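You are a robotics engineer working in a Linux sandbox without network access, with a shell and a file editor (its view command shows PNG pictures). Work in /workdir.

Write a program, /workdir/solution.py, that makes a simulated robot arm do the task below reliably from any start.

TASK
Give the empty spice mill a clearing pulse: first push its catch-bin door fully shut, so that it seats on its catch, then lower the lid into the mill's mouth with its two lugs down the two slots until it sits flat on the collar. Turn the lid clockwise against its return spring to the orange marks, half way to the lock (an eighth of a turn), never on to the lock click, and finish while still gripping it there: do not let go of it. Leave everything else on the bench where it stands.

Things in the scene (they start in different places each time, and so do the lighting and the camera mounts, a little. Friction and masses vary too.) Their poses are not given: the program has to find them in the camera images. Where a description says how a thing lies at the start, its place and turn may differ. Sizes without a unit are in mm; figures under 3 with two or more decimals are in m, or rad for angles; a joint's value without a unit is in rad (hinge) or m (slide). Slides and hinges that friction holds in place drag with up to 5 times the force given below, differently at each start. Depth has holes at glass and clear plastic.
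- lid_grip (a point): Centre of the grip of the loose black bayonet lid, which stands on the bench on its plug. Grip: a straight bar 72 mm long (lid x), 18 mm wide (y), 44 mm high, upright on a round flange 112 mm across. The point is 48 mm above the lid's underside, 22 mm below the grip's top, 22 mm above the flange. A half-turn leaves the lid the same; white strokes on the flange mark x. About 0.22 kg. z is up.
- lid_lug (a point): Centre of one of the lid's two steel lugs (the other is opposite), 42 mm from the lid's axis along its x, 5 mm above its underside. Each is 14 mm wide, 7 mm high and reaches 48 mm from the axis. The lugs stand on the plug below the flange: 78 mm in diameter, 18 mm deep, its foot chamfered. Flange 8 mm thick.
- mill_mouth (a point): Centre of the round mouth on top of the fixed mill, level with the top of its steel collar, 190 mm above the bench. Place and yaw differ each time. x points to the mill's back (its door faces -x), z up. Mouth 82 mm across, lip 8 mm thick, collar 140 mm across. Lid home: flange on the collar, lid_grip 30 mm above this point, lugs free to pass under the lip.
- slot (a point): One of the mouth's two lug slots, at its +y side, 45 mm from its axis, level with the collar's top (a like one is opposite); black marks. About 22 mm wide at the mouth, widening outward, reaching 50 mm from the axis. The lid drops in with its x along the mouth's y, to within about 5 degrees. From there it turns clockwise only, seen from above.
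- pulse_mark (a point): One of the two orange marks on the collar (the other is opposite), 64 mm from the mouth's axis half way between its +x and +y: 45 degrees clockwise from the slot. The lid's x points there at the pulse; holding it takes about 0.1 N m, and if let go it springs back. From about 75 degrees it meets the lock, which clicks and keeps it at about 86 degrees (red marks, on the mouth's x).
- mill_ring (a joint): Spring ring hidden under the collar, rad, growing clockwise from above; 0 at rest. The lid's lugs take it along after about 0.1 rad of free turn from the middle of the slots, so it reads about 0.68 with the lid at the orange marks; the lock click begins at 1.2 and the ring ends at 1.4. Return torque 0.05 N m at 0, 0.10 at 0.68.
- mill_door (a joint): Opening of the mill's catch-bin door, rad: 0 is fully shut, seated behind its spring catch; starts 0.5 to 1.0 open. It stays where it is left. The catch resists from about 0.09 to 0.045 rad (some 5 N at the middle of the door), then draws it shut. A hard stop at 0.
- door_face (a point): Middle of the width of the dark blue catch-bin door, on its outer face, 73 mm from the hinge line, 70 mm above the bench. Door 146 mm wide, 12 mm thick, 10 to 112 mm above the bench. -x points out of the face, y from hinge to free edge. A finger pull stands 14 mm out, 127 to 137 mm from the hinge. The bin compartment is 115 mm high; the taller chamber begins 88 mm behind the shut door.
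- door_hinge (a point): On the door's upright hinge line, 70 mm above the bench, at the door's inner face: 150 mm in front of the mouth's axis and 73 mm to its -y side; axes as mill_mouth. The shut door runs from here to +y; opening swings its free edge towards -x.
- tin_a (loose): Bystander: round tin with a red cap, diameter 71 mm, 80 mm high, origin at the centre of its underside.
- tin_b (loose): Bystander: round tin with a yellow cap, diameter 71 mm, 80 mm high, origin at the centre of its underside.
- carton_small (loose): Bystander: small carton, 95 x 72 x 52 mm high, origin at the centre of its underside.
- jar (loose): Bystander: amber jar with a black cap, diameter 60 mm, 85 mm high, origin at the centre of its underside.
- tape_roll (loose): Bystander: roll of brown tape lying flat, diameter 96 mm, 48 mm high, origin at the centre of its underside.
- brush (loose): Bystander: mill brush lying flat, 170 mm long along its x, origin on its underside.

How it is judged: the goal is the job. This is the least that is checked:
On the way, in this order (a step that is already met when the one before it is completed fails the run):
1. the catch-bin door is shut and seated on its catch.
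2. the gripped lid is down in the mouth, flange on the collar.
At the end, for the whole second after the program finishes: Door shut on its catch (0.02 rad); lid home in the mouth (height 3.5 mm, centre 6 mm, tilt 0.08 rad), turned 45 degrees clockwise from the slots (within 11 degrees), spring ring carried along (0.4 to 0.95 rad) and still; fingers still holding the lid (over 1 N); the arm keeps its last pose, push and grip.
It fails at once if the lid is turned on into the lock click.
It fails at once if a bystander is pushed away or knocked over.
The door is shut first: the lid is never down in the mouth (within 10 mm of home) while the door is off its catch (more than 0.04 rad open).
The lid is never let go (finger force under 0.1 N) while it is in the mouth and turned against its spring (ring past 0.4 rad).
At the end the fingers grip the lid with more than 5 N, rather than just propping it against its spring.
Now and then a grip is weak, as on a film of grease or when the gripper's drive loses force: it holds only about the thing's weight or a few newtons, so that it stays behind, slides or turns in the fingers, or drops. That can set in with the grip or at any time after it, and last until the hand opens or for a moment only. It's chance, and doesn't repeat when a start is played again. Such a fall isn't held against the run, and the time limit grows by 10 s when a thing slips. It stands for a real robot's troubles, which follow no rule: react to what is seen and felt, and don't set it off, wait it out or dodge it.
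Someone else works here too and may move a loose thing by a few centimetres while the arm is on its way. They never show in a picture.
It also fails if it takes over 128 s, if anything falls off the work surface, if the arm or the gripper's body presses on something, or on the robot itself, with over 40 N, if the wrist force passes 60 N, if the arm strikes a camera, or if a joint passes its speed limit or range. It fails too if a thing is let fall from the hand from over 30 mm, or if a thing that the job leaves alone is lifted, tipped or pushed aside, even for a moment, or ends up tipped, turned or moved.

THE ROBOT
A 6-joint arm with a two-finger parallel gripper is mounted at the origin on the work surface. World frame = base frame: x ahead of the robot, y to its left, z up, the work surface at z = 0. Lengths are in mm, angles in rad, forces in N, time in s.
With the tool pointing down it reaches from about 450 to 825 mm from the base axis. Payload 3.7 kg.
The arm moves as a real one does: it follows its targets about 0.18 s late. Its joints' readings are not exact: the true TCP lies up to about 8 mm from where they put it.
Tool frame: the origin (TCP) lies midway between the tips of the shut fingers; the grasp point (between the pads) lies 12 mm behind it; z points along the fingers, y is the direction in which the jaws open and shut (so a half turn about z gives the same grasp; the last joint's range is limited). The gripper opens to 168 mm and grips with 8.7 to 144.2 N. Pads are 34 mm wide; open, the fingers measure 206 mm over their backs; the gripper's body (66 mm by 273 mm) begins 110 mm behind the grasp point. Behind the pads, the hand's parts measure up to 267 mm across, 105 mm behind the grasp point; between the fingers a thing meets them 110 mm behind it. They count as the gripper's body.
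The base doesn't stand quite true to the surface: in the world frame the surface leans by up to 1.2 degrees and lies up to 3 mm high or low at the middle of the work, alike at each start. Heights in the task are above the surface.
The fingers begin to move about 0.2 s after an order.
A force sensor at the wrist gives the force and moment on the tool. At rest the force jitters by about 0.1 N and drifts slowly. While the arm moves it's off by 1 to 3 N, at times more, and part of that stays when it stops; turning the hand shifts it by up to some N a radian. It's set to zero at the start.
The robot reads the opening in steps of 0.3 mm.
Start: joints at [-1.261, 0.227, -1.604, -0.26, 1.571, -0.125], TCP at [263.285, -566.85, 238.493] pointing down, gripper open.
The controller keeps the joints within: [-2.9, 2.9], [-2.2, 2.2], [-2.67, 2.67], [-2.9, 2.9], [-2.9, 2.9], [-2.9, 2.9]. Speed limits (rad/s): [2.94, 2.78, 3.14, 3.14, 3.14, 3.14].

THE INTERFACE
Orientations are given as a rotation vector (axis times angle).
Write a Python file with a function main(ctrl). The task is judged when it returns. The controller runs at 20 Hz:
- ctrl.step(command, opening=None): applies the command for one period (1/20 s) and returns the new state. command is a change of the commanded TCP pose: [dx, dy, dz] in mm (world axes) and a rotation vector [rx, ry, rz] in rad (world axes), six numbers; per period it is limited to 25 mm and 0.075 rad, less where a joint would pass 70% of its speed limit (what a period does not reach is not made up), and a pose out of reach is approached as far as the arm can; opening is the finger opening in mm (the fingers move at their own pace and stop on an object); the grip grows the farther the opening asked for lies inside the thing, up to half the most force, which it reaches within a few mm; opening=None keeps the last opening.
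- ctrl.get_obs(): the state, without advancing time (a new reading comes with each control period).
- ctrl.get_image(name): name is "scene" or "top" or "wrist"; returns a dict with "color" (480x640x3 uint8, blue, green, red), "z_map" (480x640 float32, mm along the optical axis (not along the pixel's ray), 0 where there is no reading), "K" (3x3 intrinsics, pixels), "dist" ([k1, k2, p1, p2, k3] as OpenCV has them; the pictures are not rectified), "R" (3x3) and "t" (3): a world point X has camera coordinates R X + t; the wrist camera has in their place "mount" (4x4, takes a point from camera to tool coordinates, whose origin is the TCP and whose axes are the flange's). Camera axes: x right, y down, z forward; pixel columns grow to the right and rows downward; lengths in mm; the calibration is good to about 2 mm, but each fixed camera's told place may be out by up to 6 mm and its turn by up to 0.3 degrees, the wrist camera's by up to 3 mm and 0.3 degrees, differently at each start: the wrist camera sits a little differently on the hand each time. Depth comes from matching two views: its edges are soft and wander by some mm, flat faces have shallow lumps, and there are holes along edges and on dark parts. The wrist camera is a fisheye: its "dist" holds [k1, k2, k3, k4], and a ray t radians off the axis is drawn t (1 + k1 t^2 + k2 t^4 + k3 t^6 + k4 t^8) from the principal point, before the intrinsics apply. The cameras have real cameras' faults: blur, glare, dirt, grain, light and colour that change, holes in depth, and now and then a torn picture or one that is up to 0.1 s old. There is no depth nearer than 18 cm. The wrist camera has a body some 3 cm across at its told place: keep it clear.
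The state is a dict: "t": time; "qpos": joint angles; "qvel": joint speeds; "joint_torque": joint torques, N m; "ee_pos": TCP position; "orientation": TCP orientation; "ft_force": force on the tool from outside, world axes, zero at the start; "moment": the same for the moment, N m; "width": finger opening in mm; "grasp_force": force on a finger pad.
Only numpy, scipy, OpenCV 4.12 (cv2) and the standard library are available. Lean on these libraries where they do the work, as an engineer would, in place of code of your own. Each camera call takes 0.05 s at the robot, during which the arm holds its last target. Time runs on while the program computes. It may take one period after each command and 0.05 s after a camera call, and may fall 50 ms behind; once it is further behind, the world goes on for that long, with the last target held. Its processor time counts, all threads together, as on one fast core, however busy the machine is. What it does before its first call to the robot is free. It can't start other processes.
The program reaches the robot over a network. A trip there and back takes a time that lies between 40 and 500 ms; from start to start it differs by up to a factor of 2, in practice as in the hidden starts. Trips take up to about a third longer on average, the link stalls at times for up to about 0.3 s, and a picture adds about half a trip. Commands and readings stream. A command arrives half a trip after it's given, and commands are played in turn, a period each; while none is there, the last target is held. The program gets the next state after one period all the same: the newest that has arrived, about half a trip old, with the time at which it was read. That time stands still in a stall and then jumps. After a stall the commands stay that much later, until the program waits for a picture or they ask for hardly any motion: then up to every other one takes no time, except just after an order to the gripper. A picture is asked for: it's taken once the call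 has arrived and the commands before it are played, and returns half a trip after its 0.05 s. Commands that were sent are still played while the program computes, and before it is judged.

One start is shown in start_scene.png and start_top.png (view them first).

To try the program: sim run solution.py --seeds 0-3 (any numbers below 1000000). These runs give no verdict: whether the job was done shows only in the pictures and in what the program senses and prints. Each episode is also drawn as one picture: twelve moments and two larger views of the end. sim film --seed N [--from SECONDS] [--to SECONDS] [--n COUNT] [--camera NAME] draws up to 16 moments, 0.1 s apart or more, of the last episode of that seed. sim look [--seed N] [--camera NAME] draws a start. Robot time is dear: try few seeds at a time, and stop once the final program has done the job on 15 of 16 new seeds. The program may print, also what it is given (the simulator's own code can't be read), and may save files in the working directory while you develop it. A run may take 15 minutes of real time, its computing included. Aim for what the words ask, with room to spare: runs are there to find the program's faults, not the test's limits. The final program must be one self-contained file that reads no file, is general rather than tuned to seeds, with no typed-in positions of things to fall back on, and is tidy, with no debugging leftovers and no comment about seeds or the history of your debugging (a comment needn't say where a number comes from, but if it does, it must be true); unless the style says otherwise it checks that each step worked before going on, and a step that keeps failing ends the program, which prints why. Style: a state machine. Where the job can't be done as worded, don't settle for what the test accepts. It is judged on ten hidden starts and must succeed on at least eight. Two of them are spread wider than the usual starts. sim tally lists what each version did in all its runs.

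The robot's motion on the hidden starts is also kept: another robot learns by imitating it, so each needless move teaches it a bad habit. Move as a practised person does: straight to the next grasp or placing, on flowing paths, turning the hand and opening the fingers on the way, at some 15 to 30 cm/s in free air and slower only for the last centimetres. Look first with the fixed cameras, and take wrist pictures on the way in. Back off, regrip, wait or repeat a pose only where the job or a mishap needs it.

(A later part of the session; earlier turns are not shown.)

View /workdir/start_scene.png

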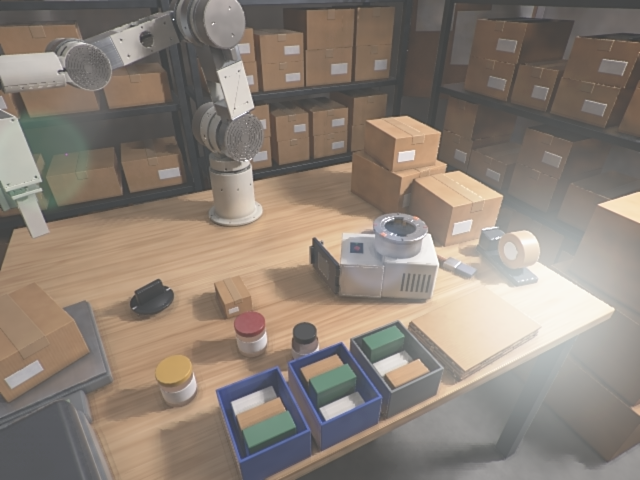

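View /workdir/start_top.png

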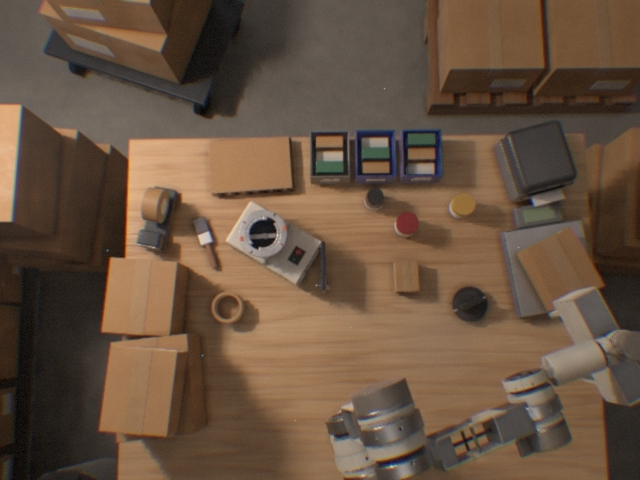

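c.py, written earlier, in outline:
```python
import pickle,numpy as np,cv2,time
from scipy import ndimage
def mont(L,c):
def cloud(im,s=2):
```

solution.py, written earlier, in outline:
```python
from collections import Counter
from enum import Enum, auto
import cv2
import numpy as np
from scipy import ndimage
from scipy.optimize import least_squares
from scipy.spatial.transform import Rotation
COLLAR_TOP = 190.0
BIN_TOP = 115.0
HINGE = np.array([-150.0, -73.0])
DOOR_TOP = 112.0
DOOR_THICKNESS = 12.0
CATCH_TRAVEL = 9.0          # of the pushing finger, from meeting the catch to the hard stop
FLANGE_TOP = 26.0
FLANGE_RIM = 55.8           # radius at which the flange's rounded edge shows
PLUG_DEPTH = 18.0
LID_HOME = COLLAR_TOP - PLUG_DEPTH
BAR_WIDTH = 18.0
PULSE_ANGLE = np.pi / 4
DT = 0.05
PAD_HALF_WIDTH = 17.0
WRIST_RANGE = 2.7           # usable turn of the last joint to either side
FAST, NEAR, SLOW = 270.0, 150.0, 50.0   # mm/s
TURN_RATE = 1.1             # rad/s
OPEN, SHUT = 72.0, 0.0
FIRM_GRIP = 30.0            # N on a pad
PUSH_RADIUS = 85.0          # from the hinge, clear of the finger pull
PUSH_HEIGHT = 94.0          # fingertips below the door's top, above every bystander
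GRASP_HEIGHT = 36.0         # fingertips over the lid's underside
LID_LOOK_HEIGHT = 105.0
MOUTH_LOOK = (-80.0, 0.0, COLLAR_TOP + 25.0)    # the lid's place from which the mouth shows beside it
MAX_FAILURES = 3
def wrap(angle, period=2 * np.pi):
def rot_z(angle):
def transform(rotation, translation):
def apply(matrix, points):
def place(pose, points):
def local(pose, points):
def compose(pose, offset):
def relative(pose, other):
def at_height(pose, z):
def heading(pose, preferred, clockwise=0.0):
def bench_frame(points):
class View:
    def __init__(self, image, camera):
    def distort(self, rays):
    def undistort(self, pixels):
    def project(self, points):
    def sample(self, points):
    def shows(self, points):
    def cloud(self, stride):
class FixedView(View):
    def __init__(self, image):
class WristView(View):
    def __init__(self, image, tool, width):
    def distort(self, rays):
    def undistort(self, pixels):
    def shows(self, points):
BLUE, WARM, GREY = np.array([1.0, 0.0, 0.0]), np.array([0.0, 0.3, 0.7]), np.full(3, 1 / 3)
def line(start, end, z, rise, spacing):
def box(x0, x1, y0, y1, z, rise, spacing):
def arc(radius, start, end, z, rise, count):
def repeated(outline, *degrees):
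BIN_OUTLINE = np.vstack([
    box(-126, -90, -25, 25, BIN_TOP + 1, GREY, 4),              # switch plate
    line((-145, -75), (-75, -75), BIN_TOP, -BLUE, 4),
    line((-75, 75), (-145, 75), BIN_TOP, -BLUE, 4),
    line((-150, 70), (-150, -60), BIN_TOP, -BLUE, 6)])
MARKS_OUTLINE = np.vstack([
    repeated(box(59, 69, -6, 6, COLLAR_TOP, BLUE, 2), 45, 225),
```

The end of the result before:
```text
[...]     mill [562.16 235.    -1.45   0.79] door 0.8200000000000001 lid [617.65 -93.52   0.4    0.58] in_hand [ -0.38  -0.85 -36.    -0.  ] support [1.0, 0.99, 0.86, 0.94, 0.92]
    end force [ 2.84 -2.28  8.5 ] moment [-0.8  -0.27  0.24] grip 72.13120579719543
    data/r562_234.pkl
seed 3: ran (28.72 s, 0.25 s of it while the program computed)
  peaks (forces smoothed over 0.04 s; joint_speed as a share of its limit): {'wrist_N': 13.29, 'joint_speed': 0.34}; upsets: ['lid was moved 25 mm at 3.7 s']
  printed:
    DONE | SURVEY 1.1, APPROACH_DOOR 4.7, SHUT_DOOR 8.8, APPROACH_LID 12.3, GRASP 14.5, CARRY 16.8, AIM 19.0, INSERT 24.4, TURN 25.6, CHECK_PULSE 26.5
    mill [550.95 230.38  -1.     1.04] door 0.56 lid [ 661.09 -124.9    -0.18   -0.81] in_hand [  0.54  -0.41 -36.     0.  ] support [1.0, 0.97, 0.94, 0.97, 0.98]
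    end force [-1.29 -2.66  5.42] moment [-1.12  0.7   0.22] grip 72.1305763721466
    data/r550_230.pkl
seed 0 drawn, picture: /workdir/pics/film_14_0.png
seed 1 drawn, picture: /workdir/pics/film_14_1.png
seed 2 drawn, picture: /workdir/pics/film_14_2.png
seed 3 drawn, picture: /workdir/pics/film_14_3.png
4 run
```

```bash
cd /workdir; cat > lg.py <<'E'
import pickle,sys
from solution import *
np.set_printoptions(precision=2,suppress=True,linewidth=200)
def load(n): return pickle.load(open(f'data/{n}.pkl','rb'))
def view(e):
    o=e['obs'];T=np.linalg.inv(e['bench'])@transform(Rotation.from_rotvec(o['orientation']).as_matrix(),o['ee_pos'])
    return WristView(e['im'],T,o['width']),np.r_[T[:3,3],np.arctan2(T[1,0],T[0,0])]
if __name__=='__main__':
    r=load(sys.argv[1]);st=sys.argv[2].split(',');k=int(sys.argv[3]);m=r['mill']
    rows=[(s,l) for s,l in r['log'] if s in st]
    if len(sys.argv)>4: rows=rows[-int(sys.argv[4]):]
    for s,l in rows[::k]: print(s[:5],'%.2f'%l[0],relative(m,l[1:5]),relative(m,l[5:9]),l[9:12]@rot_z(m[3]),l[14].round(2),l[15:17])
E
python3 lg.py r587_233 SHUT_DOOR 2 56;python3 lg.py r550_230 SHUT_DOOR 2 56; python3 lg.py r587_233 INSERT,TURN,CHECK_PULSE 3;  python3 lg.py r550_230 INSERT,TURN,CHECK_PULSE 3
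cat > t7.py <<'E'
from lg import *
from c import mont
L=[]
for n in('r587_233','r580_288','r562_234','r550_230'):
    r=load(n)
    for e in r['ims'][-2:]:
        v,p=view(e);h=find_held_lid(v,compose(p,r['in_hand']));print(relative(p,h),relative(r['mill'],h),relative(r['mill'],p));L.append(cv2.resize(e['im']['color'][110:370,130:480],None,fx=1.4,fy=1.4))
cv2.imwrite('a.png',mont(L,4))
E
python3 t7.py
```

View /workdir/a.png

```text
SHUT_ 6.42 [-209.13   -5.21   95.03    0.  ] [-235.67  -39.86   95.72    0.  ] [-1.16 -0.15 -0.3 ] 0.01 [0.31 0.28]
SHUT_ 6.57 [-204.     -1.52   95.03    0.  ] [-229.26  -29.14   96.18    0.  ] [-2.39 -0.37 -0.39] -0.0 [0.31 0.31]
SHUT_ 6.67 [-199.94    1.12   95.03    0.  ] [-223.56  -20.77   95.97    0.  ] [-1.45 -0.13  0.44] 0.01 [0.31 0.28]
SHUT_ 6.77 [-197.61    2.54   95.03    0.  ] [-218.65  -13.78   95.34    0.  ] [-1.26 -0.36 -0.  ] 0.01 [0.31 0.27]
SHUT_ 6.85 [-196.82    3.02   95.03    0.  ] [-213.68   -8.85   95.12    0.  ] [-1.57 -0.29 -0.43] 0.01 [0.31 0.25]
SHUT_ 6.96 [-196.73    3.07   95.03    0.  ] [-209.11   -5.27   95.06    0.  ] [-1.6   0.04  1.18] 0.01 [0.31 0.23]
SHUT_ 7.03 [-195.13    3.07   95.03    0.  ] [-203.87   -1.46   94.9     0.  ] [-1.45 -0.12 -0.06] 0.01 [0.31 0.21]
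SHUT_ 7.17 [-193.53    3.07   95.03    0.  ] [-201.03    0.49   94.83    0.  ] [-0.86  0.02 -0.06] 0.01 [0.31 0.17]
SHUT_ 7.28 [-191.93    3.08   95.03    0.  ] [-197.92    2.44   94.88    0.  ] [-0.62  0.24 -0.41] 0.01 [0.31 0.2 ]
SHUT_ 7.37 [-190.33    3.08   95.03    0.  ] [-197.07    2.68   95.05    0.  ] [-1.48  0.23 -0.57] 0.03 [0.31 0.22]
SHUT_ 7.47 [-188.73    3.09   95.03    0.  ] [-195.81    2.67   95.23    0.  ] [-1.76  0.55 -0.41] 0.03 [0.31 0.23]
SHUT_ 7.57 [-188.68    3.09   95.03    0.  ] [-194.45    2.71   95.23    0.  ] [-1.28  0.29 -0.21] 0.03 [0.31 0.23]
SHUT_ 7.67 [-188.68    3.09   95.03    0.  ] [-193.01    2.78   95.2     0.  ] [-1.24  0.39 -0.17] 0.03 [0.31 0.23]
SHUT_ 7.78 [-187.21    3.09   95.03    0.  ] [-191.25    2.91   95.13    0.  ] [-1.36  0.71 -0.45] 0.02 [0.31 0.22]
SHUT_ 7.88 [-185.61    3.09   95.03    0.  ] [-189.76    2.98   95.08    0.  ] [-0.97  0.46 -0.14] 0.02 [0.31 0.19]
SHUT_ 7.97 [-184.31    3.1    95.03    0.  ] [-189.09    3.05   95.      0.  ] [-0.77  0.61  0.19] 0.03 [0.31 0.2 ]
SHUT_ 8.06 [-183.95    3.1    95.03    0.  ] [-188.84    3.03   95.06    0.  ] [-1.58  0.31 -0.36] 0.02 [0.31 0.23]
SHUT_ 8.18 [-183.54    3.1    95.03    0.  ] [-187.96    2.93   95.21    0.  ] [-6.56  3.02  1.67] 0.2 [0.31 2.63]
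SHUT_ 8.28 [-181.94    3.1    95.03    0.  ] [-186.51    3.05   95.06    0.  ] [-5.97  3.56  2.43] 0.16 [0.31 2.03]
SHUT_ 8.37 [-180.34    3.1    95.03    0.  ] [-185.39    3.11   94.97    0.  ] [-4.86  2.95  1.89] 0.13 [0.31 1.54]
SHUT_ 8.44 [-179.46    3.11   95.03    0.  ] [-184.72    3.12   94.94    0.  ] [-4.46  2.6   0.96] 0.11 [0.31 1.3 ]
SHUT_ 8.56 [-179.46    3.11   95.03    0.  ] [-183.6     2.99   95.11    0.  ] [-3.26  1.67 -1.13] 0.06 [0.31 0.72]
SHUT_ 8.66 [-179.46    3.11   95.03    0.  ] [-182.31    2.76   95.4     0.  ] [-2.23  0.41 -0.68] 0.01 [0.31 0.  ]
SHUT_ 8.78 [-179.46    3.11   95.03    0.  ] [-180.6     2.61   95.6     0.  ] [-1.2  -0.14  0.35] 0.01 [0.31 0.  ]
SHUT_ 8.88 [-178.65    3.11   95.03    0.  ] [-179.61    2.83   95.31    0.  ] [-0.92  0.28 -0.41] 0.01 [0.31 0.  ]
SHUT_ 8.98 [-178.3     3.11   95.03    0.  ] [-179.43    2.89   95.26    0.  ] [-1.24  0.39 -0.1 ] 0.01 [0.31 0.  ]
SHUT_ 9.08 [-178.2     3.11   95.03    0.  ] [-179.4     2.86   95.3     0.  ] [-1.17  0.08  0.13] 0.02 [0.31 0.  ]
SHUT_ 9.16 [-178.2     3.11   95.03    0.  ] [-179.4     2.88   95.29    0.  ] [-1.57  0.22 -0.13] 0.02 [0.31 0.  ]
SHUT_ 6.12 [-209.69   -3.82   93.91   -0.  ] [-240.27  -28.82  106.62   -0.  ] [-1.13 -0.54 -1.35] 0.0 [0.31 0.  ]
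SHUT_ 6.22 [-204.1     0.46   93.91   -0.  ] [-238.24  -26.5   100.21   -0.  ] [-1.4  -0.4  -1.17] 0.0 [0.31 0.  ]
SHUT_ 6.32 [-199.29    3.67   93.91   -0.  ] [-232.92  -22.32   95.04   -0.  ] [-0.39  0.3  -1.64] 0.0 [0.31 0.  ]
SHUT_ 6.42 [-196.12    5.6    93.91   -0.  ] [-225.18  -17.25   94.27   -0.  ] [-6.78 -3.47 -1.04] -0.0 [0.31 0.13]
SHUT_ 6.53 [-194.79    6.36   93.91   -0.  ] [-218.22  -11.82   94.52    0.  ] [-1.34 -1.03 -0.59] -0.01 [0.31 0.38]
SHUT_ 6.61 [-194.56    6.49   93.91   -0.  ] [-212.55   -7.04   94.78    0.  ] [-0.53 -0.28 -0.11] -0.01 [0.31 0.37]
SHUT_ 6.73 [-193.76    6.49   93.91   -0.  ] [-207.28   -2.74   94.78    0.  ] [-0.17 -0.04 -0.44] -0.01 [0.31 0.34]
SHUT_ 6.79 [-192.16    6.49   93.91   -0.  ] [-201.1     1.98   94.56    0.  ] [-0.42 -0.7  -0.64] -0.0 [0.31 0.32]
SHUT_ 6.86 [-190.56    6.49   93.91   -0.  ] [-200.09    2.74   94.54    0.  ] [-0.48 -0.15 -0.47] -0.01 [0.31 0.29]
SHUT_ 7.03 [-188.96    6.49   93.91   -0.  ] [-196.01    6.25   93.81   -0.  ] [-0.58  0.04 -0.46] -0.01 [0.31 0.27]
SHUT_ 7.12 [-187.36    6.49   93.91   -0.  ] [-195.41    6.56   93.7    -0.  ] [-1.42  0.06  0.19] 0.03 [0.31 0.35]
SHUT_ 7.24 [-186.5     6.49   93.91   -0.  ] [-194.45    6.45   93.81   -0.  ] [-1.73  0.67 -0.72] 0.03 [0.31 0.37]
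SHUT_ 7.32 [-186.5     6.49   93.91   -0.  ] [-192.84    6.37   93.89   -0.  ] [-1.53  0.69 -0.76] 0.03 [0.31 0.37]
SHUT_ 7.44 [-186.5     6.49   93.91   -0.  ] [-192.56    6.37   93.9    -0.  ] [-1.59  0.93 -0.72] 0.03 [0.31 0.37]
SHUT_ 7.47 [-185.7     6.49   93.91   -0.  ] [-189.84    6.48   93.88   -0.  ] [-1.23  0.76 -0.78] 0.03 [0.31 0.37]
SHUT_ 7.58 [-184.84    6.49   93.91   -0.  ] [-189.01    6.48   93.9    -0.  ] [-1.36  0.5  -1.  ] 0.21 [0.31 3.09]
SHUT_ 7.72 [-183.24    6.48   93.91   -0.  ] [-187.32    6.56   93.7    -0.  ] [-5.85  3.69  2.8 ] 0.17 [0.31 2.54]
SHUT_ 7.83 [-181.64    6.48   93.91   -0.  ] [-187.09    6.58   93.69   -0.  ] [-5.58  3.76  2.3 ] 0.19 [0.31 2.48]
SHUT_ 7.92 [-180.04    6.48   93.91   -0.  ] [-186.88    6.59   93.7    -0.  ] [-6.04  4.19  1.52] 0.18 [0.31 2.34]
SHUT_ 8.03 [-179.98    6.48   93.91   -0.  ] [-186.21    6.61   93.68   -0.  ] [-4.83  4.04  0.36] 0.15 [0.31 1.92]
SHUT_ 8.12 [-179.98    6.48   93.91   -0.  ] [-185.19    6.61   93.66   -0.  ] [-4.11  3.04 -0.39] 0.11 [0.31 1.34]
SHUT_ 8.25 [-179.98    6.48   93.91   -0.  ] [-183.24    6.52   93.81   -0.  ] [-2.45  1.26 -1.63] 0.02 [0.31 0.26]
SHUT_ 8.35 [-179.98    6.48   93.91   -0.  ] [-181.25    6.32   94.16   -0.  ] [-0.34  0.3   0.  ] 0.0 [0.31 0.  ]
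SHUT_ 8.44 [-179.33    6.48   93.91   -0.  ] [-180.18    6.28   94.22   -0.  ] [-0.66 -0.12 -0.3 ] 0.0 [0.31 0.  ]
SHUT_ 8.53 [-178.78    6.48   93.91   -0.  ] [-179.91    6.39   94.12   -0.  ] [-0.61  0.13 -0.82] -0.0 [0.31 0.  ]
SHUT_ 8.62 [-178.7     6.48   93.91   -0.  ] [-179.89    6.37   94.14   -0.  ] [-0.66 -0.08 -0.66] 0.0 [0.31 0.  ]
SHUT_ 8.72 [-178.68    6.48   93.91   -0.  ] [-179.88    6.35   94.16   -0.  ] [-0.65  0.08 -0.53] -0.0 [0.31 0.  ]
SHUT_ 8.83 [-178.66    6.48   93.91   -0.  ] [-179.66    6.26   94.24   -0.  ] [-0.43  0.12 -0.59] 0.0 [0.31 1.31]
INSER 18.73 [  0.62   0.1  228.    -1.57] [ -1.91   0.52 236.18  -1.57] [ 0.8   0.46 -2.86] 0.0 [17.81 72.08]
INSER 18.85 [  0.62   0.1  225.6   -1.57] [  0.57  -0.36 234.62  -1.57] [ 0.76  0.38 -1.49] -0.0 [17.81 72.08]
INSER 19.02 [  0.62   0.1  224.5   -1.57] [  0.52  -0.31 230.54  -1.57] [-0.54  0.09 -2.86] 0.0 [17.81 72.08]
INSER 19.17 [  0.62   0.1  224.5   -1.57] [  0.65  -0.21 228.53  -1.57] [ 0.01  0.15 -1.82] 0.0 [17.81 72.08]
INSER 19.32 [  0.62   0.1  224.5   -1.57] [  0.62  -0.05 226.04  -1.57] [-0.16  0.53 -2.52] 0.0 [17.81 72.08]
INSER 19.44 [  0.62   0.1  223.18  -1.57] [  0.52   0.05 224.78  -1.57] [-0.39  0.33 -2.57] 0.0 [17.81 72.08]
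INSER 19.60 [  0.62   0.1  222.95  -1.57] [  0.64   0.01 224.78  -1.57] [-0.26  0.32 -2.6 ] 0.0 [17.81 72.08]
INSER 19.77 [  0.62   0.1  222.95  -1.57] [  0.67  -0.   224.68  -1.57] [-0.2   0.43 -2.03] 0.0 [17.81 72.08]
INSER 19.93 [  0.62   0.1  222.25  -1.57] [  0.59   0.05 223.61  -1.57] [-0.29  0.27 -2.45] 0.0 [17.81 72.08]
INSER 20.07 [  0.62   0.1  221.26  -1.57] [  0.52   0.01 223.04  -1.57] [-0.11  0.45 -2.18] 0.0 [17.81 72.08]
INSER 20.22 [  0.62   0.1  221.24  -1.57] [  0.59  -0.04 223.06  -1.57] [-0.08  0.45 -2.05] -0.0 [17.81 72.08]
INSER 20.36 [  0.62   0.1  221.01  -1.57] [  0.6   -0.07 222.51  -1.57] [ 0.09  0.26 -2.16] 0.0 [17.81 72.08]
INSER 20.49 [  0.62   0.1  220.06  -1.57] [  0.49  -0.04 221.63  -1.57] [ 0.11  0.14 -2.34] 0.01 [17.81 72.08]
INSER 20.63 [  0.62   0.1  219.52  -1.57] [  0.5   -0.06 221.33  -1.57] [ 0.21 -0.28 -2.32] 0.0 [17.81 72.08]
INSER 20.82 [  0.62   0.1  219.52  -1.57] [  0.62  -0.02 221.09  -1.57] [-0.04  0.08 -2.15] -0.01 [17.81 72.08]
INSER 20.95 [  0.62   0.1  217.69  -1.57] [  0.56   0.01 220.31  -1.57] [-0.09  0.11 -2.51] 0.01 [17.81 72.08]
INSER 21.11 [  0.62   0.1  215.29  -1.57] [  0.51   0.02 219.65  -1.57] [-0.09  0.27 -2.36] 0.0 [17.81 72.08]
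INSER 21.27 [  0.62   0.1  212.89  -1.57] [  0.66  -0.08 219.42  -1.57] [ 0.17  0.05 -1.8 ] -0.0 [17.81 72.08]
INSER 21.42 [  0.62   0.1  210.49  -1.57] [  0.58  -0.08 217.71  -1.57] [-0.09  0.57 -1.76] 0.0 [17.81 72.08]
INSER 21.57 [  0.62   0.1  208.5   -1.57] [  0.49  -0.03 215.03  -1.57] [ 0.16  0.86 -2.5 ] 0.01 [17.81 72.08]
INSER 21.73 [  0.62   0.1  208.5   -1.57] [  0.53  -0.   212.7   -1.57] [ 0.03  0.4  -2.72] -0.0 [17.81 72.08]
INSER 21.85 [  0.62   0.1  208.5   -1.57] [  0.55  -0.02 210.76  -1.57] [ 0.4   0.38 -2.25] 0.01 [17.81 72.08]
INSER 22.02 [  0.62   0.1  207.38  -1.57] [  0.44   0.03 208.75  -1.57] [-0.07  0.48 -2.18] 0.0 [17.81 72.08]
INSER 22.14 [  0.62   0.1  206.86  -1.57] [  0.58  -0.05 208.71  -1.57] [-0.07  0.42 -2.05] 0.01 [17.81 72.08]
INSER 22.15 [  0.62   0.1  206.86  -1.57] [  0.58  -0.05 208.71  -1.57] [-0.09  0.63 -2.2 ] -0.0 [17.81 72.08]
INSER 22.48 [  0.62   0.1  206.39  -1.57] [  0.58  -0.07 207.72  -1.57] [ 0.09  0.71 -2.18] 0.01 [17.81 72.08]
INSER 22.62 [  0.62   0.1  205.21  -1.57] [  0.47  -0.04 206.94  -1.57] [ 0.06  0.23 -2.26] 0.0 [17.81 72.08]
INSER 22.75 [  0.62   0.1  205.14  -1.57] [  0.55  -0.05 206.98  -1.57] [ 0.13  0.39 -2.32] 0.0 [17.81 72.08]
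INSER 22.91 [  0.62   0.1  205.13  -1.57] [  0.66  -0.04 206.68  -1.57] [ 0.69  0.41 -2.  ] 0.01 [17.81 72.08]
INSER 23.05 [  0.62   0.1  203.95  -1.57] [  0.5    0.03 205.43  -1.57] [ 0.06  0.56 -0.38] -0.02 [17.81 72.09]
INSER 23.21 [  0.62   0.1  203.62  -1.57] [  0.63  -0.1  205.47  -1.57] [-0.37  0.33 -0.45] -0.0 [17.81 72.08]
INSER 23.38 [  0.62   0.1  203.62  -1.57] [  0.68  -0.14 205.42  -1.57] [-1.02  0.58  1.38] -0.04 [17.81 72.14]
TURN 23.52 [  0.62   0.1  204.92  -1.57] [  1.16  -0.55 205.29  -1.57] [-2.3   1.58 10.06] -0.02 [17.81 72.19]
TURN 23.68 [  0.62   0.1  204.92  -1.6 ] [  1.25  -0.63 205.3   -1.57] [-2.65  1.43 10.48] -0.03 [17.81 72.19]
TURN 23.77 [  0.63   0.1  204.92  -1.71] [  1.26  -0.64 205.29  -1.57] [-2.98  1.95 10.79] -0.03 [17.81 72.19]
TURN 23.94 [  0.65   0.1  204.92  -1.87] [  1.22  -0.67 205.33  -1.57] [ 0.2  -0.56 10.17] 0.11 [17.81 72.14]
TURN 24.06 [  0.79  -0.14 204.92  -2.03] [  0.94  -0.88 205.3   -1.6 ] [-0.41 -1.65  8.24] 0.13 [17.81 72.15]
TURN 24.06 [  0.84  -0.35 204.92  -2.2 ] [  0.94  -0.88 205.3   -1.6 ] [-0.41 -1.65  8.24] 0.13 [17.81 72.15]
TURN 24.39 [  0.85  -0.5  204.92  -2.31] [  0.69  -0.88 205.19  -1.86] [-2.23 -0.97  9.15] 0.18 [17.81 72.16]
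TURN 24.57 [  0.86  -0.5  204.92  -2.35] [  0.68  -0.87 205.19  -1.89] [-2.94 -0.88  8.55] 0.2 [17.81 72.14]
CHECK 24.71 [  0.86  -0.5  204.92  -2.35] [  0.68  -0.85 205.24  -2.03] [-0.59 -0.37  4.97] 0.17 [17.81 72.09]
CHECK 24.86 [  0.86  -0.5  204.92  -2.35] [  0.83  -0.93 205.28  -2.16] [ 1.39 -1.4   3.58] 0.15 [17.81 72.09]
CHECK 25.01 [  0.86  -0.5  204.92  -2.35] [  0.95  -1.   205.26  -2.28] [ 1.82 -1.89  3.02] 0.15 [17.81 72.09]
INSER 19.09 [  0.41   0.54 228.    -1.57] [ -5.12   1.05 239.33  -1.57] [ 1.17 -0.05 -2.29] 0.0 [17.81 72.09]
INSER 19.25 [  0.41   0.54 225.6   -1.57] [ -0.44   0.08 235.07  -1.57] [ 0.19 -0.54 -2.32] -0.01 [17.81 72.09]
INSER 19.41 [  0.41   0.54 224.5   -1.57] [ -0.08  -0.13 231.3   -1.58] [-0.6   0.09 -2.19] -0.0 [17.81 72.09]
INSER 19.56 [  0.41   0.54 224.5   -1.57] [  0.08   0.07 229.11  -1.58] [-0.52 -0.4  -2.66] -0.0 [17.81 72.09]
INSER 19.71 [  0.41   0.54 224.5   -1.57] [  0.36   0.13 227.67  -1.57] [-0.35 -0.14 -1.86] -0.0 [17.81 72.09]
INSER 19.82 [  0.41   0.54 224.5   -1.57] [  0.26   0.36 225.69  -1.57] [-0.51 -0.51 -2.23] -0.0 [17.81 72.09]
INSER 20.00 [  0.41   0.54 223.04  -1.57] [  0.23   0.46 224.69  -1.57] [ 0.18 -0.08 -2.28] 0.01 [17.81 72.09]
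INSER 20.12 [  0.41   0.54 222.89  -1.57] [  0.34   0.38 224.73  -1.57] [ 0.41  0.15 -2.03] 0.0 [17.81 72.09]
INSER 20.30 [  0.41   0.54 222.89  -1.57] [  0.34   0.39 224.68  -1.57] [ 0.2   0.14 -2.16] -0.0 [17.81 72.09]
INSER 20.39 [  0.41   0.54 222.39  -1.57] [  0.33   0.4  223.82  -1.57] [-0.24  0.16 -2.35] 0.0 [17.81 72.09]
INSER 20.59 [  0.41   0.54 221.8   -1.57] [  0.26   0.47 223.26  -1.57] [ 0.01  0.13 -2.61] 0.0 [17.81 72.09]
INSER 20.76 [  0.41   0.54 221.19  -1.57] [  0.31   0.42 223.03  -1.57] [ 0.07 -0.03 -2.51] 0.0 [17.81 72.09]
INSER 20.88 [  0.41   0.54 221.17  -1.57] [  0.36   0.38 222.85  -1.57] [-0.02 -0.01 -2.28] 0.0 [17.81 72.09]
INSER 21.06 [  0.41   0.54 220.69  -1.57] [  0.3    0.43 222.11  -1.57] [ 0.2  -0.09 -2.5 ] 0.0 [17.81 72.09]
INSER 21.21 [  0.41   0.54 219.84  -1.57] [  0.28   0.45 221.45  -1.57] [-0.02 -0.02 -2.49] 0.0 [17.81 72.09]
INSER 21.35 [  0.41   0.54 219.5   -1.57] [  0.31   0.43 221.28  -1.57] [-0.17  0.03 -2.19] -0.0 [17.81 72.09]
INSER 21.51 [  0.41   0.54 219.33  -1.57] [  0.35   0.39 220.9   -1.57] [-0.08 -0.13 -2.01] -0.0 [17.81 72.09]
INSER 21.65 [  0.41   0.54 216.93  -1.57] [  0.29   0.45 220.1   -1.57] [-0.2   0.18 -2.24] -0.0 [17.81 72.09]
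INSER 21.81 [  0.41   0.54 214.53  -1.57] [  0.28   0.45 219.67  -1.57] [-0.13 -0.11 -2.24] 0.0 [17.81 72.09]
INSER 21.95 [  0.41   0.54 212.13  -1.57] [  0.36   0.38 219.56  -1.57] [ 0.   -0.18 -2.13] -0.01 [17.81 72.09]
INSER 22.10 [  0.41   0.54 209.73  -1.57] [  0.35   0.38 217.89  -1.57] [ 0.06 -0.14 -2.56] -0.0 [17.81 72.09]
INSER 22.25 [  0.41   0.54 208.5   -1.57] [  0.27   0.46 215.76  -1.57] [-0.14  0.06 -2.37] -0.0 [17.81 72.09]
INSER 22.40 [  0.41   0.54 208.5   -1.57] [  0.3    0.43 213.56  -1.57] [ 0.02  0.41 -1.83] -0.0 [17.81 72.09]
INSER 22.54 [  0.41   0.54 208.5   -1.57] [  0.3    0.43 211.32  -1.57] [-0.27  0.35 -2.07] -0.0 [17.81 72.09]
INSER 22.68 [  0.41   0.54 207.97  -1.57] [  0.23   0.5  209.16  -1.57] [-0.23 -0.22 -2.48] -0.01 [17.81 72.09]
INSER 22.86 [  0.41   0.54 206.89  -1.57] [  0.3    0.43 208.69  -1.57] [-0.09 -0.08 -2.29] 0.0 [17.81 72.09]
INSER 22.98 [  0.41   0.54 206.89  -1.57] [  0.34   0.39 208.71  -1.57] [-0.06 -0.15 -2.14] -0.0 [17.81 72.09]
INSER 23.15 [  0.41   0.54 206.85  -1.57] [  0.42   0.36 208.48  -1.57] [-0.04  0.02 -2.08] -0.0 [17.81 72.09]
INSER 23.29 [  0.41   0.54 205.95  -1.57] [  0.29   0.45 207.41  -1.57] [ 0.39  0.04 -2.49] 0.01 [17.81 72.09]
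INSER 23.40 [  0.41   0.54 205.19  -1.57] [  0.26   0.48 206.98  -1.57] [ 0.1  -0.3  -2.42] -0.0 [17.81 72.09]
INSER 23.57 [  0.41   0.54 205.18  -1.57] [  0.34   0.43 207.02  -1.57] [ 0.36 -0.27 -2.51] -0.0 [17.81 72.09]
INSER 23.76 [  0.41   0.54 205.14  -1.57] [  0.42   0.43 206.74  -1.57] [ 0.14 -0.25 -2.29] -0.0 [17.81 72.09]
INSER 23.87 [  0.41   0.54 204.05  -1.57] [  0.33   0.5  205.68  -1.57] [ 0.29  0.12 -2.3 ] 0.0 [17.81 72.09]
INSER 24.06 [  0.41   0.54 203.48  -1.57] [  0.33   0.49 205.29  -1.57] [ 0.07  0.04 -2.09] -0.0 [17.81 72.09]
INSER 24.21 [  0.41   0.54 203.48  -1.57] [  0.37   0.44 205.3   -1.57] [-0.11  0.02 -2.27] -0.0 [17.81 72.09]
INSER 24.32 [  0.41   0.54 203.24  -1.57] [  0.41   0.4  204.94  -1.57] [ 0.32  0.5  -1.07] -0.04 [17.81 72.11]
TURN 24.48 [  0.41   0.54 204.45  -1.58] [  0.73   0.03 204.79  -1.57] [-1.68  1.82  7.46] -0.04 [17.81 72.15]
TURN 24.65 [  0.43   0.53 204.45  -1.61] [  0.81  -0.06 204.78  -1.57] [-2.32  2.06  8.2 ] -0.05 [17.81 72.17]
TURN 24.81 [  0.49   0.53 204.45  -1.72] [  0.84  -0.11 204.75  -1.57] [-3.02  2.8   9.84] -0.05 [17.81 72.18]
TURN 24.93 [  0.57   0.51 204.45  -1.88] [  0.83  -0.11 204.76  -1.58] [-0.67  0.38  9.93] 0.09 [17.81 72.17]
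TURN 25.11 [  0.65   0.48 204.45  -2.04] [  0.69  -0.25 204.8   -1.59] [ 0.48 -1.82  7.48] 0.12 [17.81 72.13]
TURN 25.26 [  0.71   0.24 204.45  -2.2 ] [  0.52  -0.25 204.76  -1.68] [-1.37 -1.65  7.18] 0.19 [17.81 72.15]
TURN 25.33 [  0.68   0.06 204.45  -2.32] [  0.36  -0.32 204.72  -1.75] [-1.46 -2.11  7.23] 0.18 [17.81 72.14]
TURN 25.55 [  0.59  -0.06 204.45  -2.36] [  0.23  -0.31 204.7   -1.97] [-3.2  -1.2   5.51] 0.18 [17.81 72.13]
CHECK 25.71 [  0.55  -0.08 204.45  -2.36] [  0.24  -0.32 204.68  -2.14] [-2.77 -0.99  5.85] 0.2 [17.81 72.13]
CHECK 25.84 [  0.55  -0.08 204.45  -2.36] [  0.32  -0.39 204.66  -2.27] [-2.3  -0.65  5.96] 0.2 [17.81 72.13]
CHECK 25.95 [  0.55  -0.08 204.45  -2.36] [  0.34  -0.41 204.65  -2.33] [-3.16 -0.53  5.31] 0.2 [17.81 72.13]
[  0.09  -0.64 -37.01  -0.  ] [-81.85  -2.76 215.42  -1.57] [-81.21  -2.66 252.42  -1.57]
[  0.08  -0.67 -36.73  -0.  ] [  0.32  -0.32 168.44  -2.36] [  0.85  -0.73 205.17  -2.35]
[  0.35   2.08 -36.01  -0.  ] [-80.43   1.64 215.72  -1.59] [-82.5    2.01 251.73  -1.59]
[  2.59  -0.38 -23.79   0.07] [ -3.98  -1.9  182.8   -2.29] [ -1.89  -0.32 206.59  -2.35]
[ -0.38  -0.85 -36.42  -0.  ] [-80.46  -2.06 215.68  -1.57] [-79.61  -2.44 252.1   -1.57]
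[ -0.62  -0.68 -35.47  -0.01] [  0.87  -0.54 171.79  -2.36] [  0.91  -1.46 207.26  -2.35]
[  0.54  -0.41 -37.29   0.  ] [-79.5   -0.15 213.57  -1.57] [-79.09   0.39 250.86  -1.57]
[  0.69  -0.02 -35.21  -0.  ] [ -0.17  -0.88 169.44  -2.36] [  0.34  -0.41 204.65  -2.36]
```

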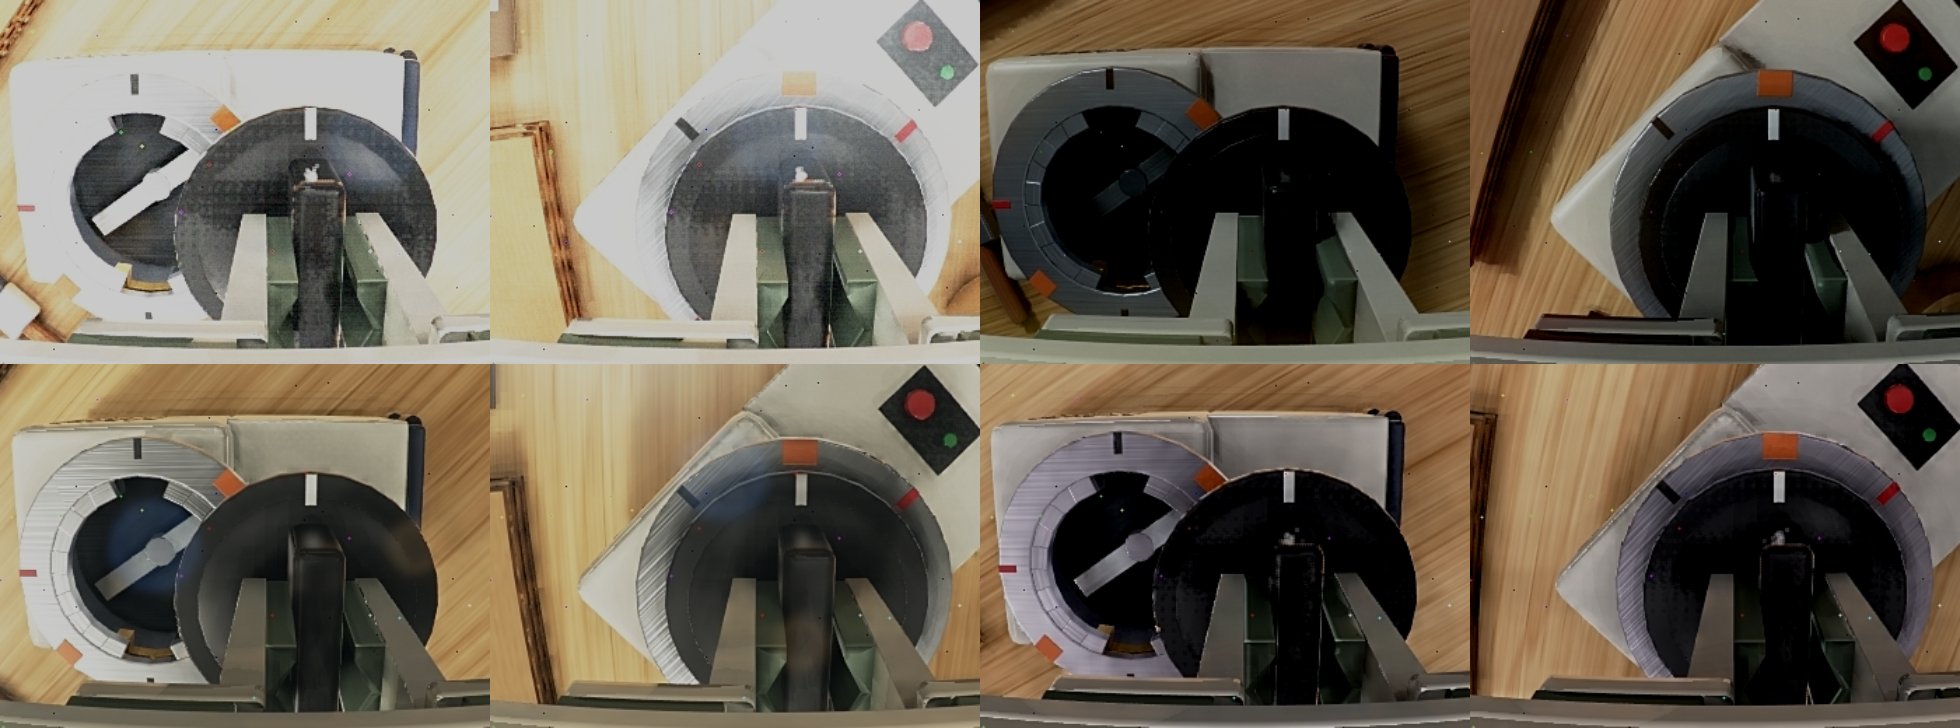

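```bash
cd /workdir; cat > t8.py <<'E'
from lg import *
import glob,sys
for n in sys.argv[1:]:
    r=load(n);m=r['mill']
    E={e['state']:e for e in r['ims']}
    v,p=view(E['APPROACH_LID']);l=E['AIM']['lid'];c=local(at_height(l,0),v.cloud(2));rr=np.hypot(*c[:,:2].T)
    f=c[(rr>25)&(rr<48)&(abs(c[:,1])>18)&(abs(c[:,2]-26)<8),2]
    print(n,'lid fit z %.1f'%l[2],'bench %.1f'%np.median(c[(rr>75)&(rr<140)&(abs(c[:,2])<10),2]),'flange-26 %.1f'%(np.median(f)-26 if len(f)>30 else np.nan))
    gz=[x for s,x in r['log'] if s=='GRASP'][-1];print('   grasp z',gz[[3,7]])
    v,p=view(E['AIM']);c=local(at_height(m,0),v.cloud(2));rr=np.hypot(*c[:,:2].T)
    h=local(p,v.cloud(2));f=h[(np.hypot(*h[:,:2].T)<48)&(h[:,0]>22)&(abs(h[:,1])>14)&(abs(h[:,2]+10)<8),2]
    print('   mill z %.1f'%m[2],'collar depth %.1f'%(np.median(c[(abs(rr-57)<7)&(abs(c[:,2]-190)<8),2])-190),'in hand depth %.1f'%(np.median(f)-26 if len(f)>30 else np.nan),'bench %.1f'%np.median(c[(rr<200)&(abs(c[:,2])<10),2]),'qvel',E['AIM']['obs']['qvel'].round(3)*100)
    t=[x for s,x in r['log'] if s=='TURN'][0];print('   contact z-208 %.1f'%(t[7]-208))
    if n==sys.argv[1]:
        k=[i for i,(s,x) in enumerate(r['log']) if s=='AIM'][0]
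        for s,x in r['log'][k-8:k+16]:print(s,x[:8])
E
python3 t8.py r587_233 r580_288 r562_234 r550_230
```

```text
r587_233 lid fit z -1.9 bench 1.6 flange-26 3.2
   grasp z [34.15 34.51]
   mill z -2.0 collar depth -2.0 in hand depth -31.6 bench -0.7 qvel [ 0.6  0.7  0.2  0.1 -0.1  0.1]
   contact z-208 -4.7
CARRY [ 16.14 518.82 137.01 249.99  -0.78 484.56  18.19 230.26]
CARRY [ 16.19 522.15 148.49 249.99  -0.79 488.13  30.38 234.64]
CARRY [ 16.22 525.01 158.36 249.99  -0.8  491.76  42.63 238.71]
CARRY [ 16.27 527.26 166.11 249.99  -0.8  493.6   48.79 240.58]
CARRY [ 16.35 528.84 171.56 249.99  -0.81 497.28  61.18 243.86]
CARRY [ 16.38 529.8  174.85 249.99  -0.81 503.42  82.11 247.74]
CARRY [ 16.4  530.27 176.47 249.99  -0.81 505.86  90.58 248.73]
CARRY [ 16.49 530.43 177.03 249.99  -0.81 507.08  94.82 249.11]
AIM [ 16.54 530.46 177.14 249.99  -0.81 513.62 118.11 250.16]
AIM [ 16.59 530.46 177.14 249.99  -0.81 516.97 130.38 250.2 ]
AIM [ 16.64 530.46 177.14 249.99  -0.81 520.   141.82 249.98]
AIM [ 16.68 530.46 177.14 249.99  -0.81 522.59 151.93 249.61]
AIM [ 16.73 530.46 177.14 249.99  -0.81 524.35 158.99 249.23]
AIM [ 16.76 530.46 177.14 249.99  -0.81 525.97 165.58 248.84]
AIM [ 16.81 530.46 177.14 249.99  -0.81 526.61 168.14 248.72]
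AIM [ 16.87 530.46 177.14 249.99  -0.81 527.69 171.85 248.71]
AIM [ 17.33 530.46 177.14 249.99  -0.81 530.52 176.3  250.39]
AIM [ 17.43 530.54 177.21 249.98  -0.81 530.49 176.47 250.27]
AIM [ 17.47 530.9  177.57 249.93  -0.81 530.46 176.7  250.16]
AIM [ 17.52 531.8  178.47 249.8   -0.81 530.45 176.77 250.14]
AIM [ 17.57 533.51 180.16 249.56  -0.81 530.45 176.83 250.13]
AIM [ 17.62 536.15 182.8  249.2   -0.81 530.45 176.88 250.12]
AIM [ 17.68 539.74 186.36 248.7   -0.81 530.45 176.91 250.11]
AIM [ 17.73 544.13 190.72 248.09  -0.81 530.46 176.94 250.11]
r580_288 lid fit z -0.2 bench 1.5 flange-26 3.3
   grasp z [35.83 36.16]
   mill z -1.5 collar depth -1.4 in hand depth -32.8 bench -1.7 qvel [ 0.5  0.2 -0.1 -0.  -0.1  0.1]
   contact z-208 -2.8
r562_234 lid fit z 0.4 bench 2.5 flange-26 4.2
   grasp z [36.4  36.73]
   mill z -1.5 collar depth -1.6 in hand depth -32.8 bench -1.9 qvel [-0.   0.4 -0.1  0.1  0.4  0.4]
   contact z-208 -2.2
r550_230 lid fit z -0.2 bench 2.5 flange-26 5.1
   grasp z [35.82 36.21]
   mill z -1.0 collar depth -1.0 in hand depth -31.5 bench -0.7 qvel [ 0.8 -0.5 -0.2  0.1  0.1  0.1]
   contact z-208 -4.2
```

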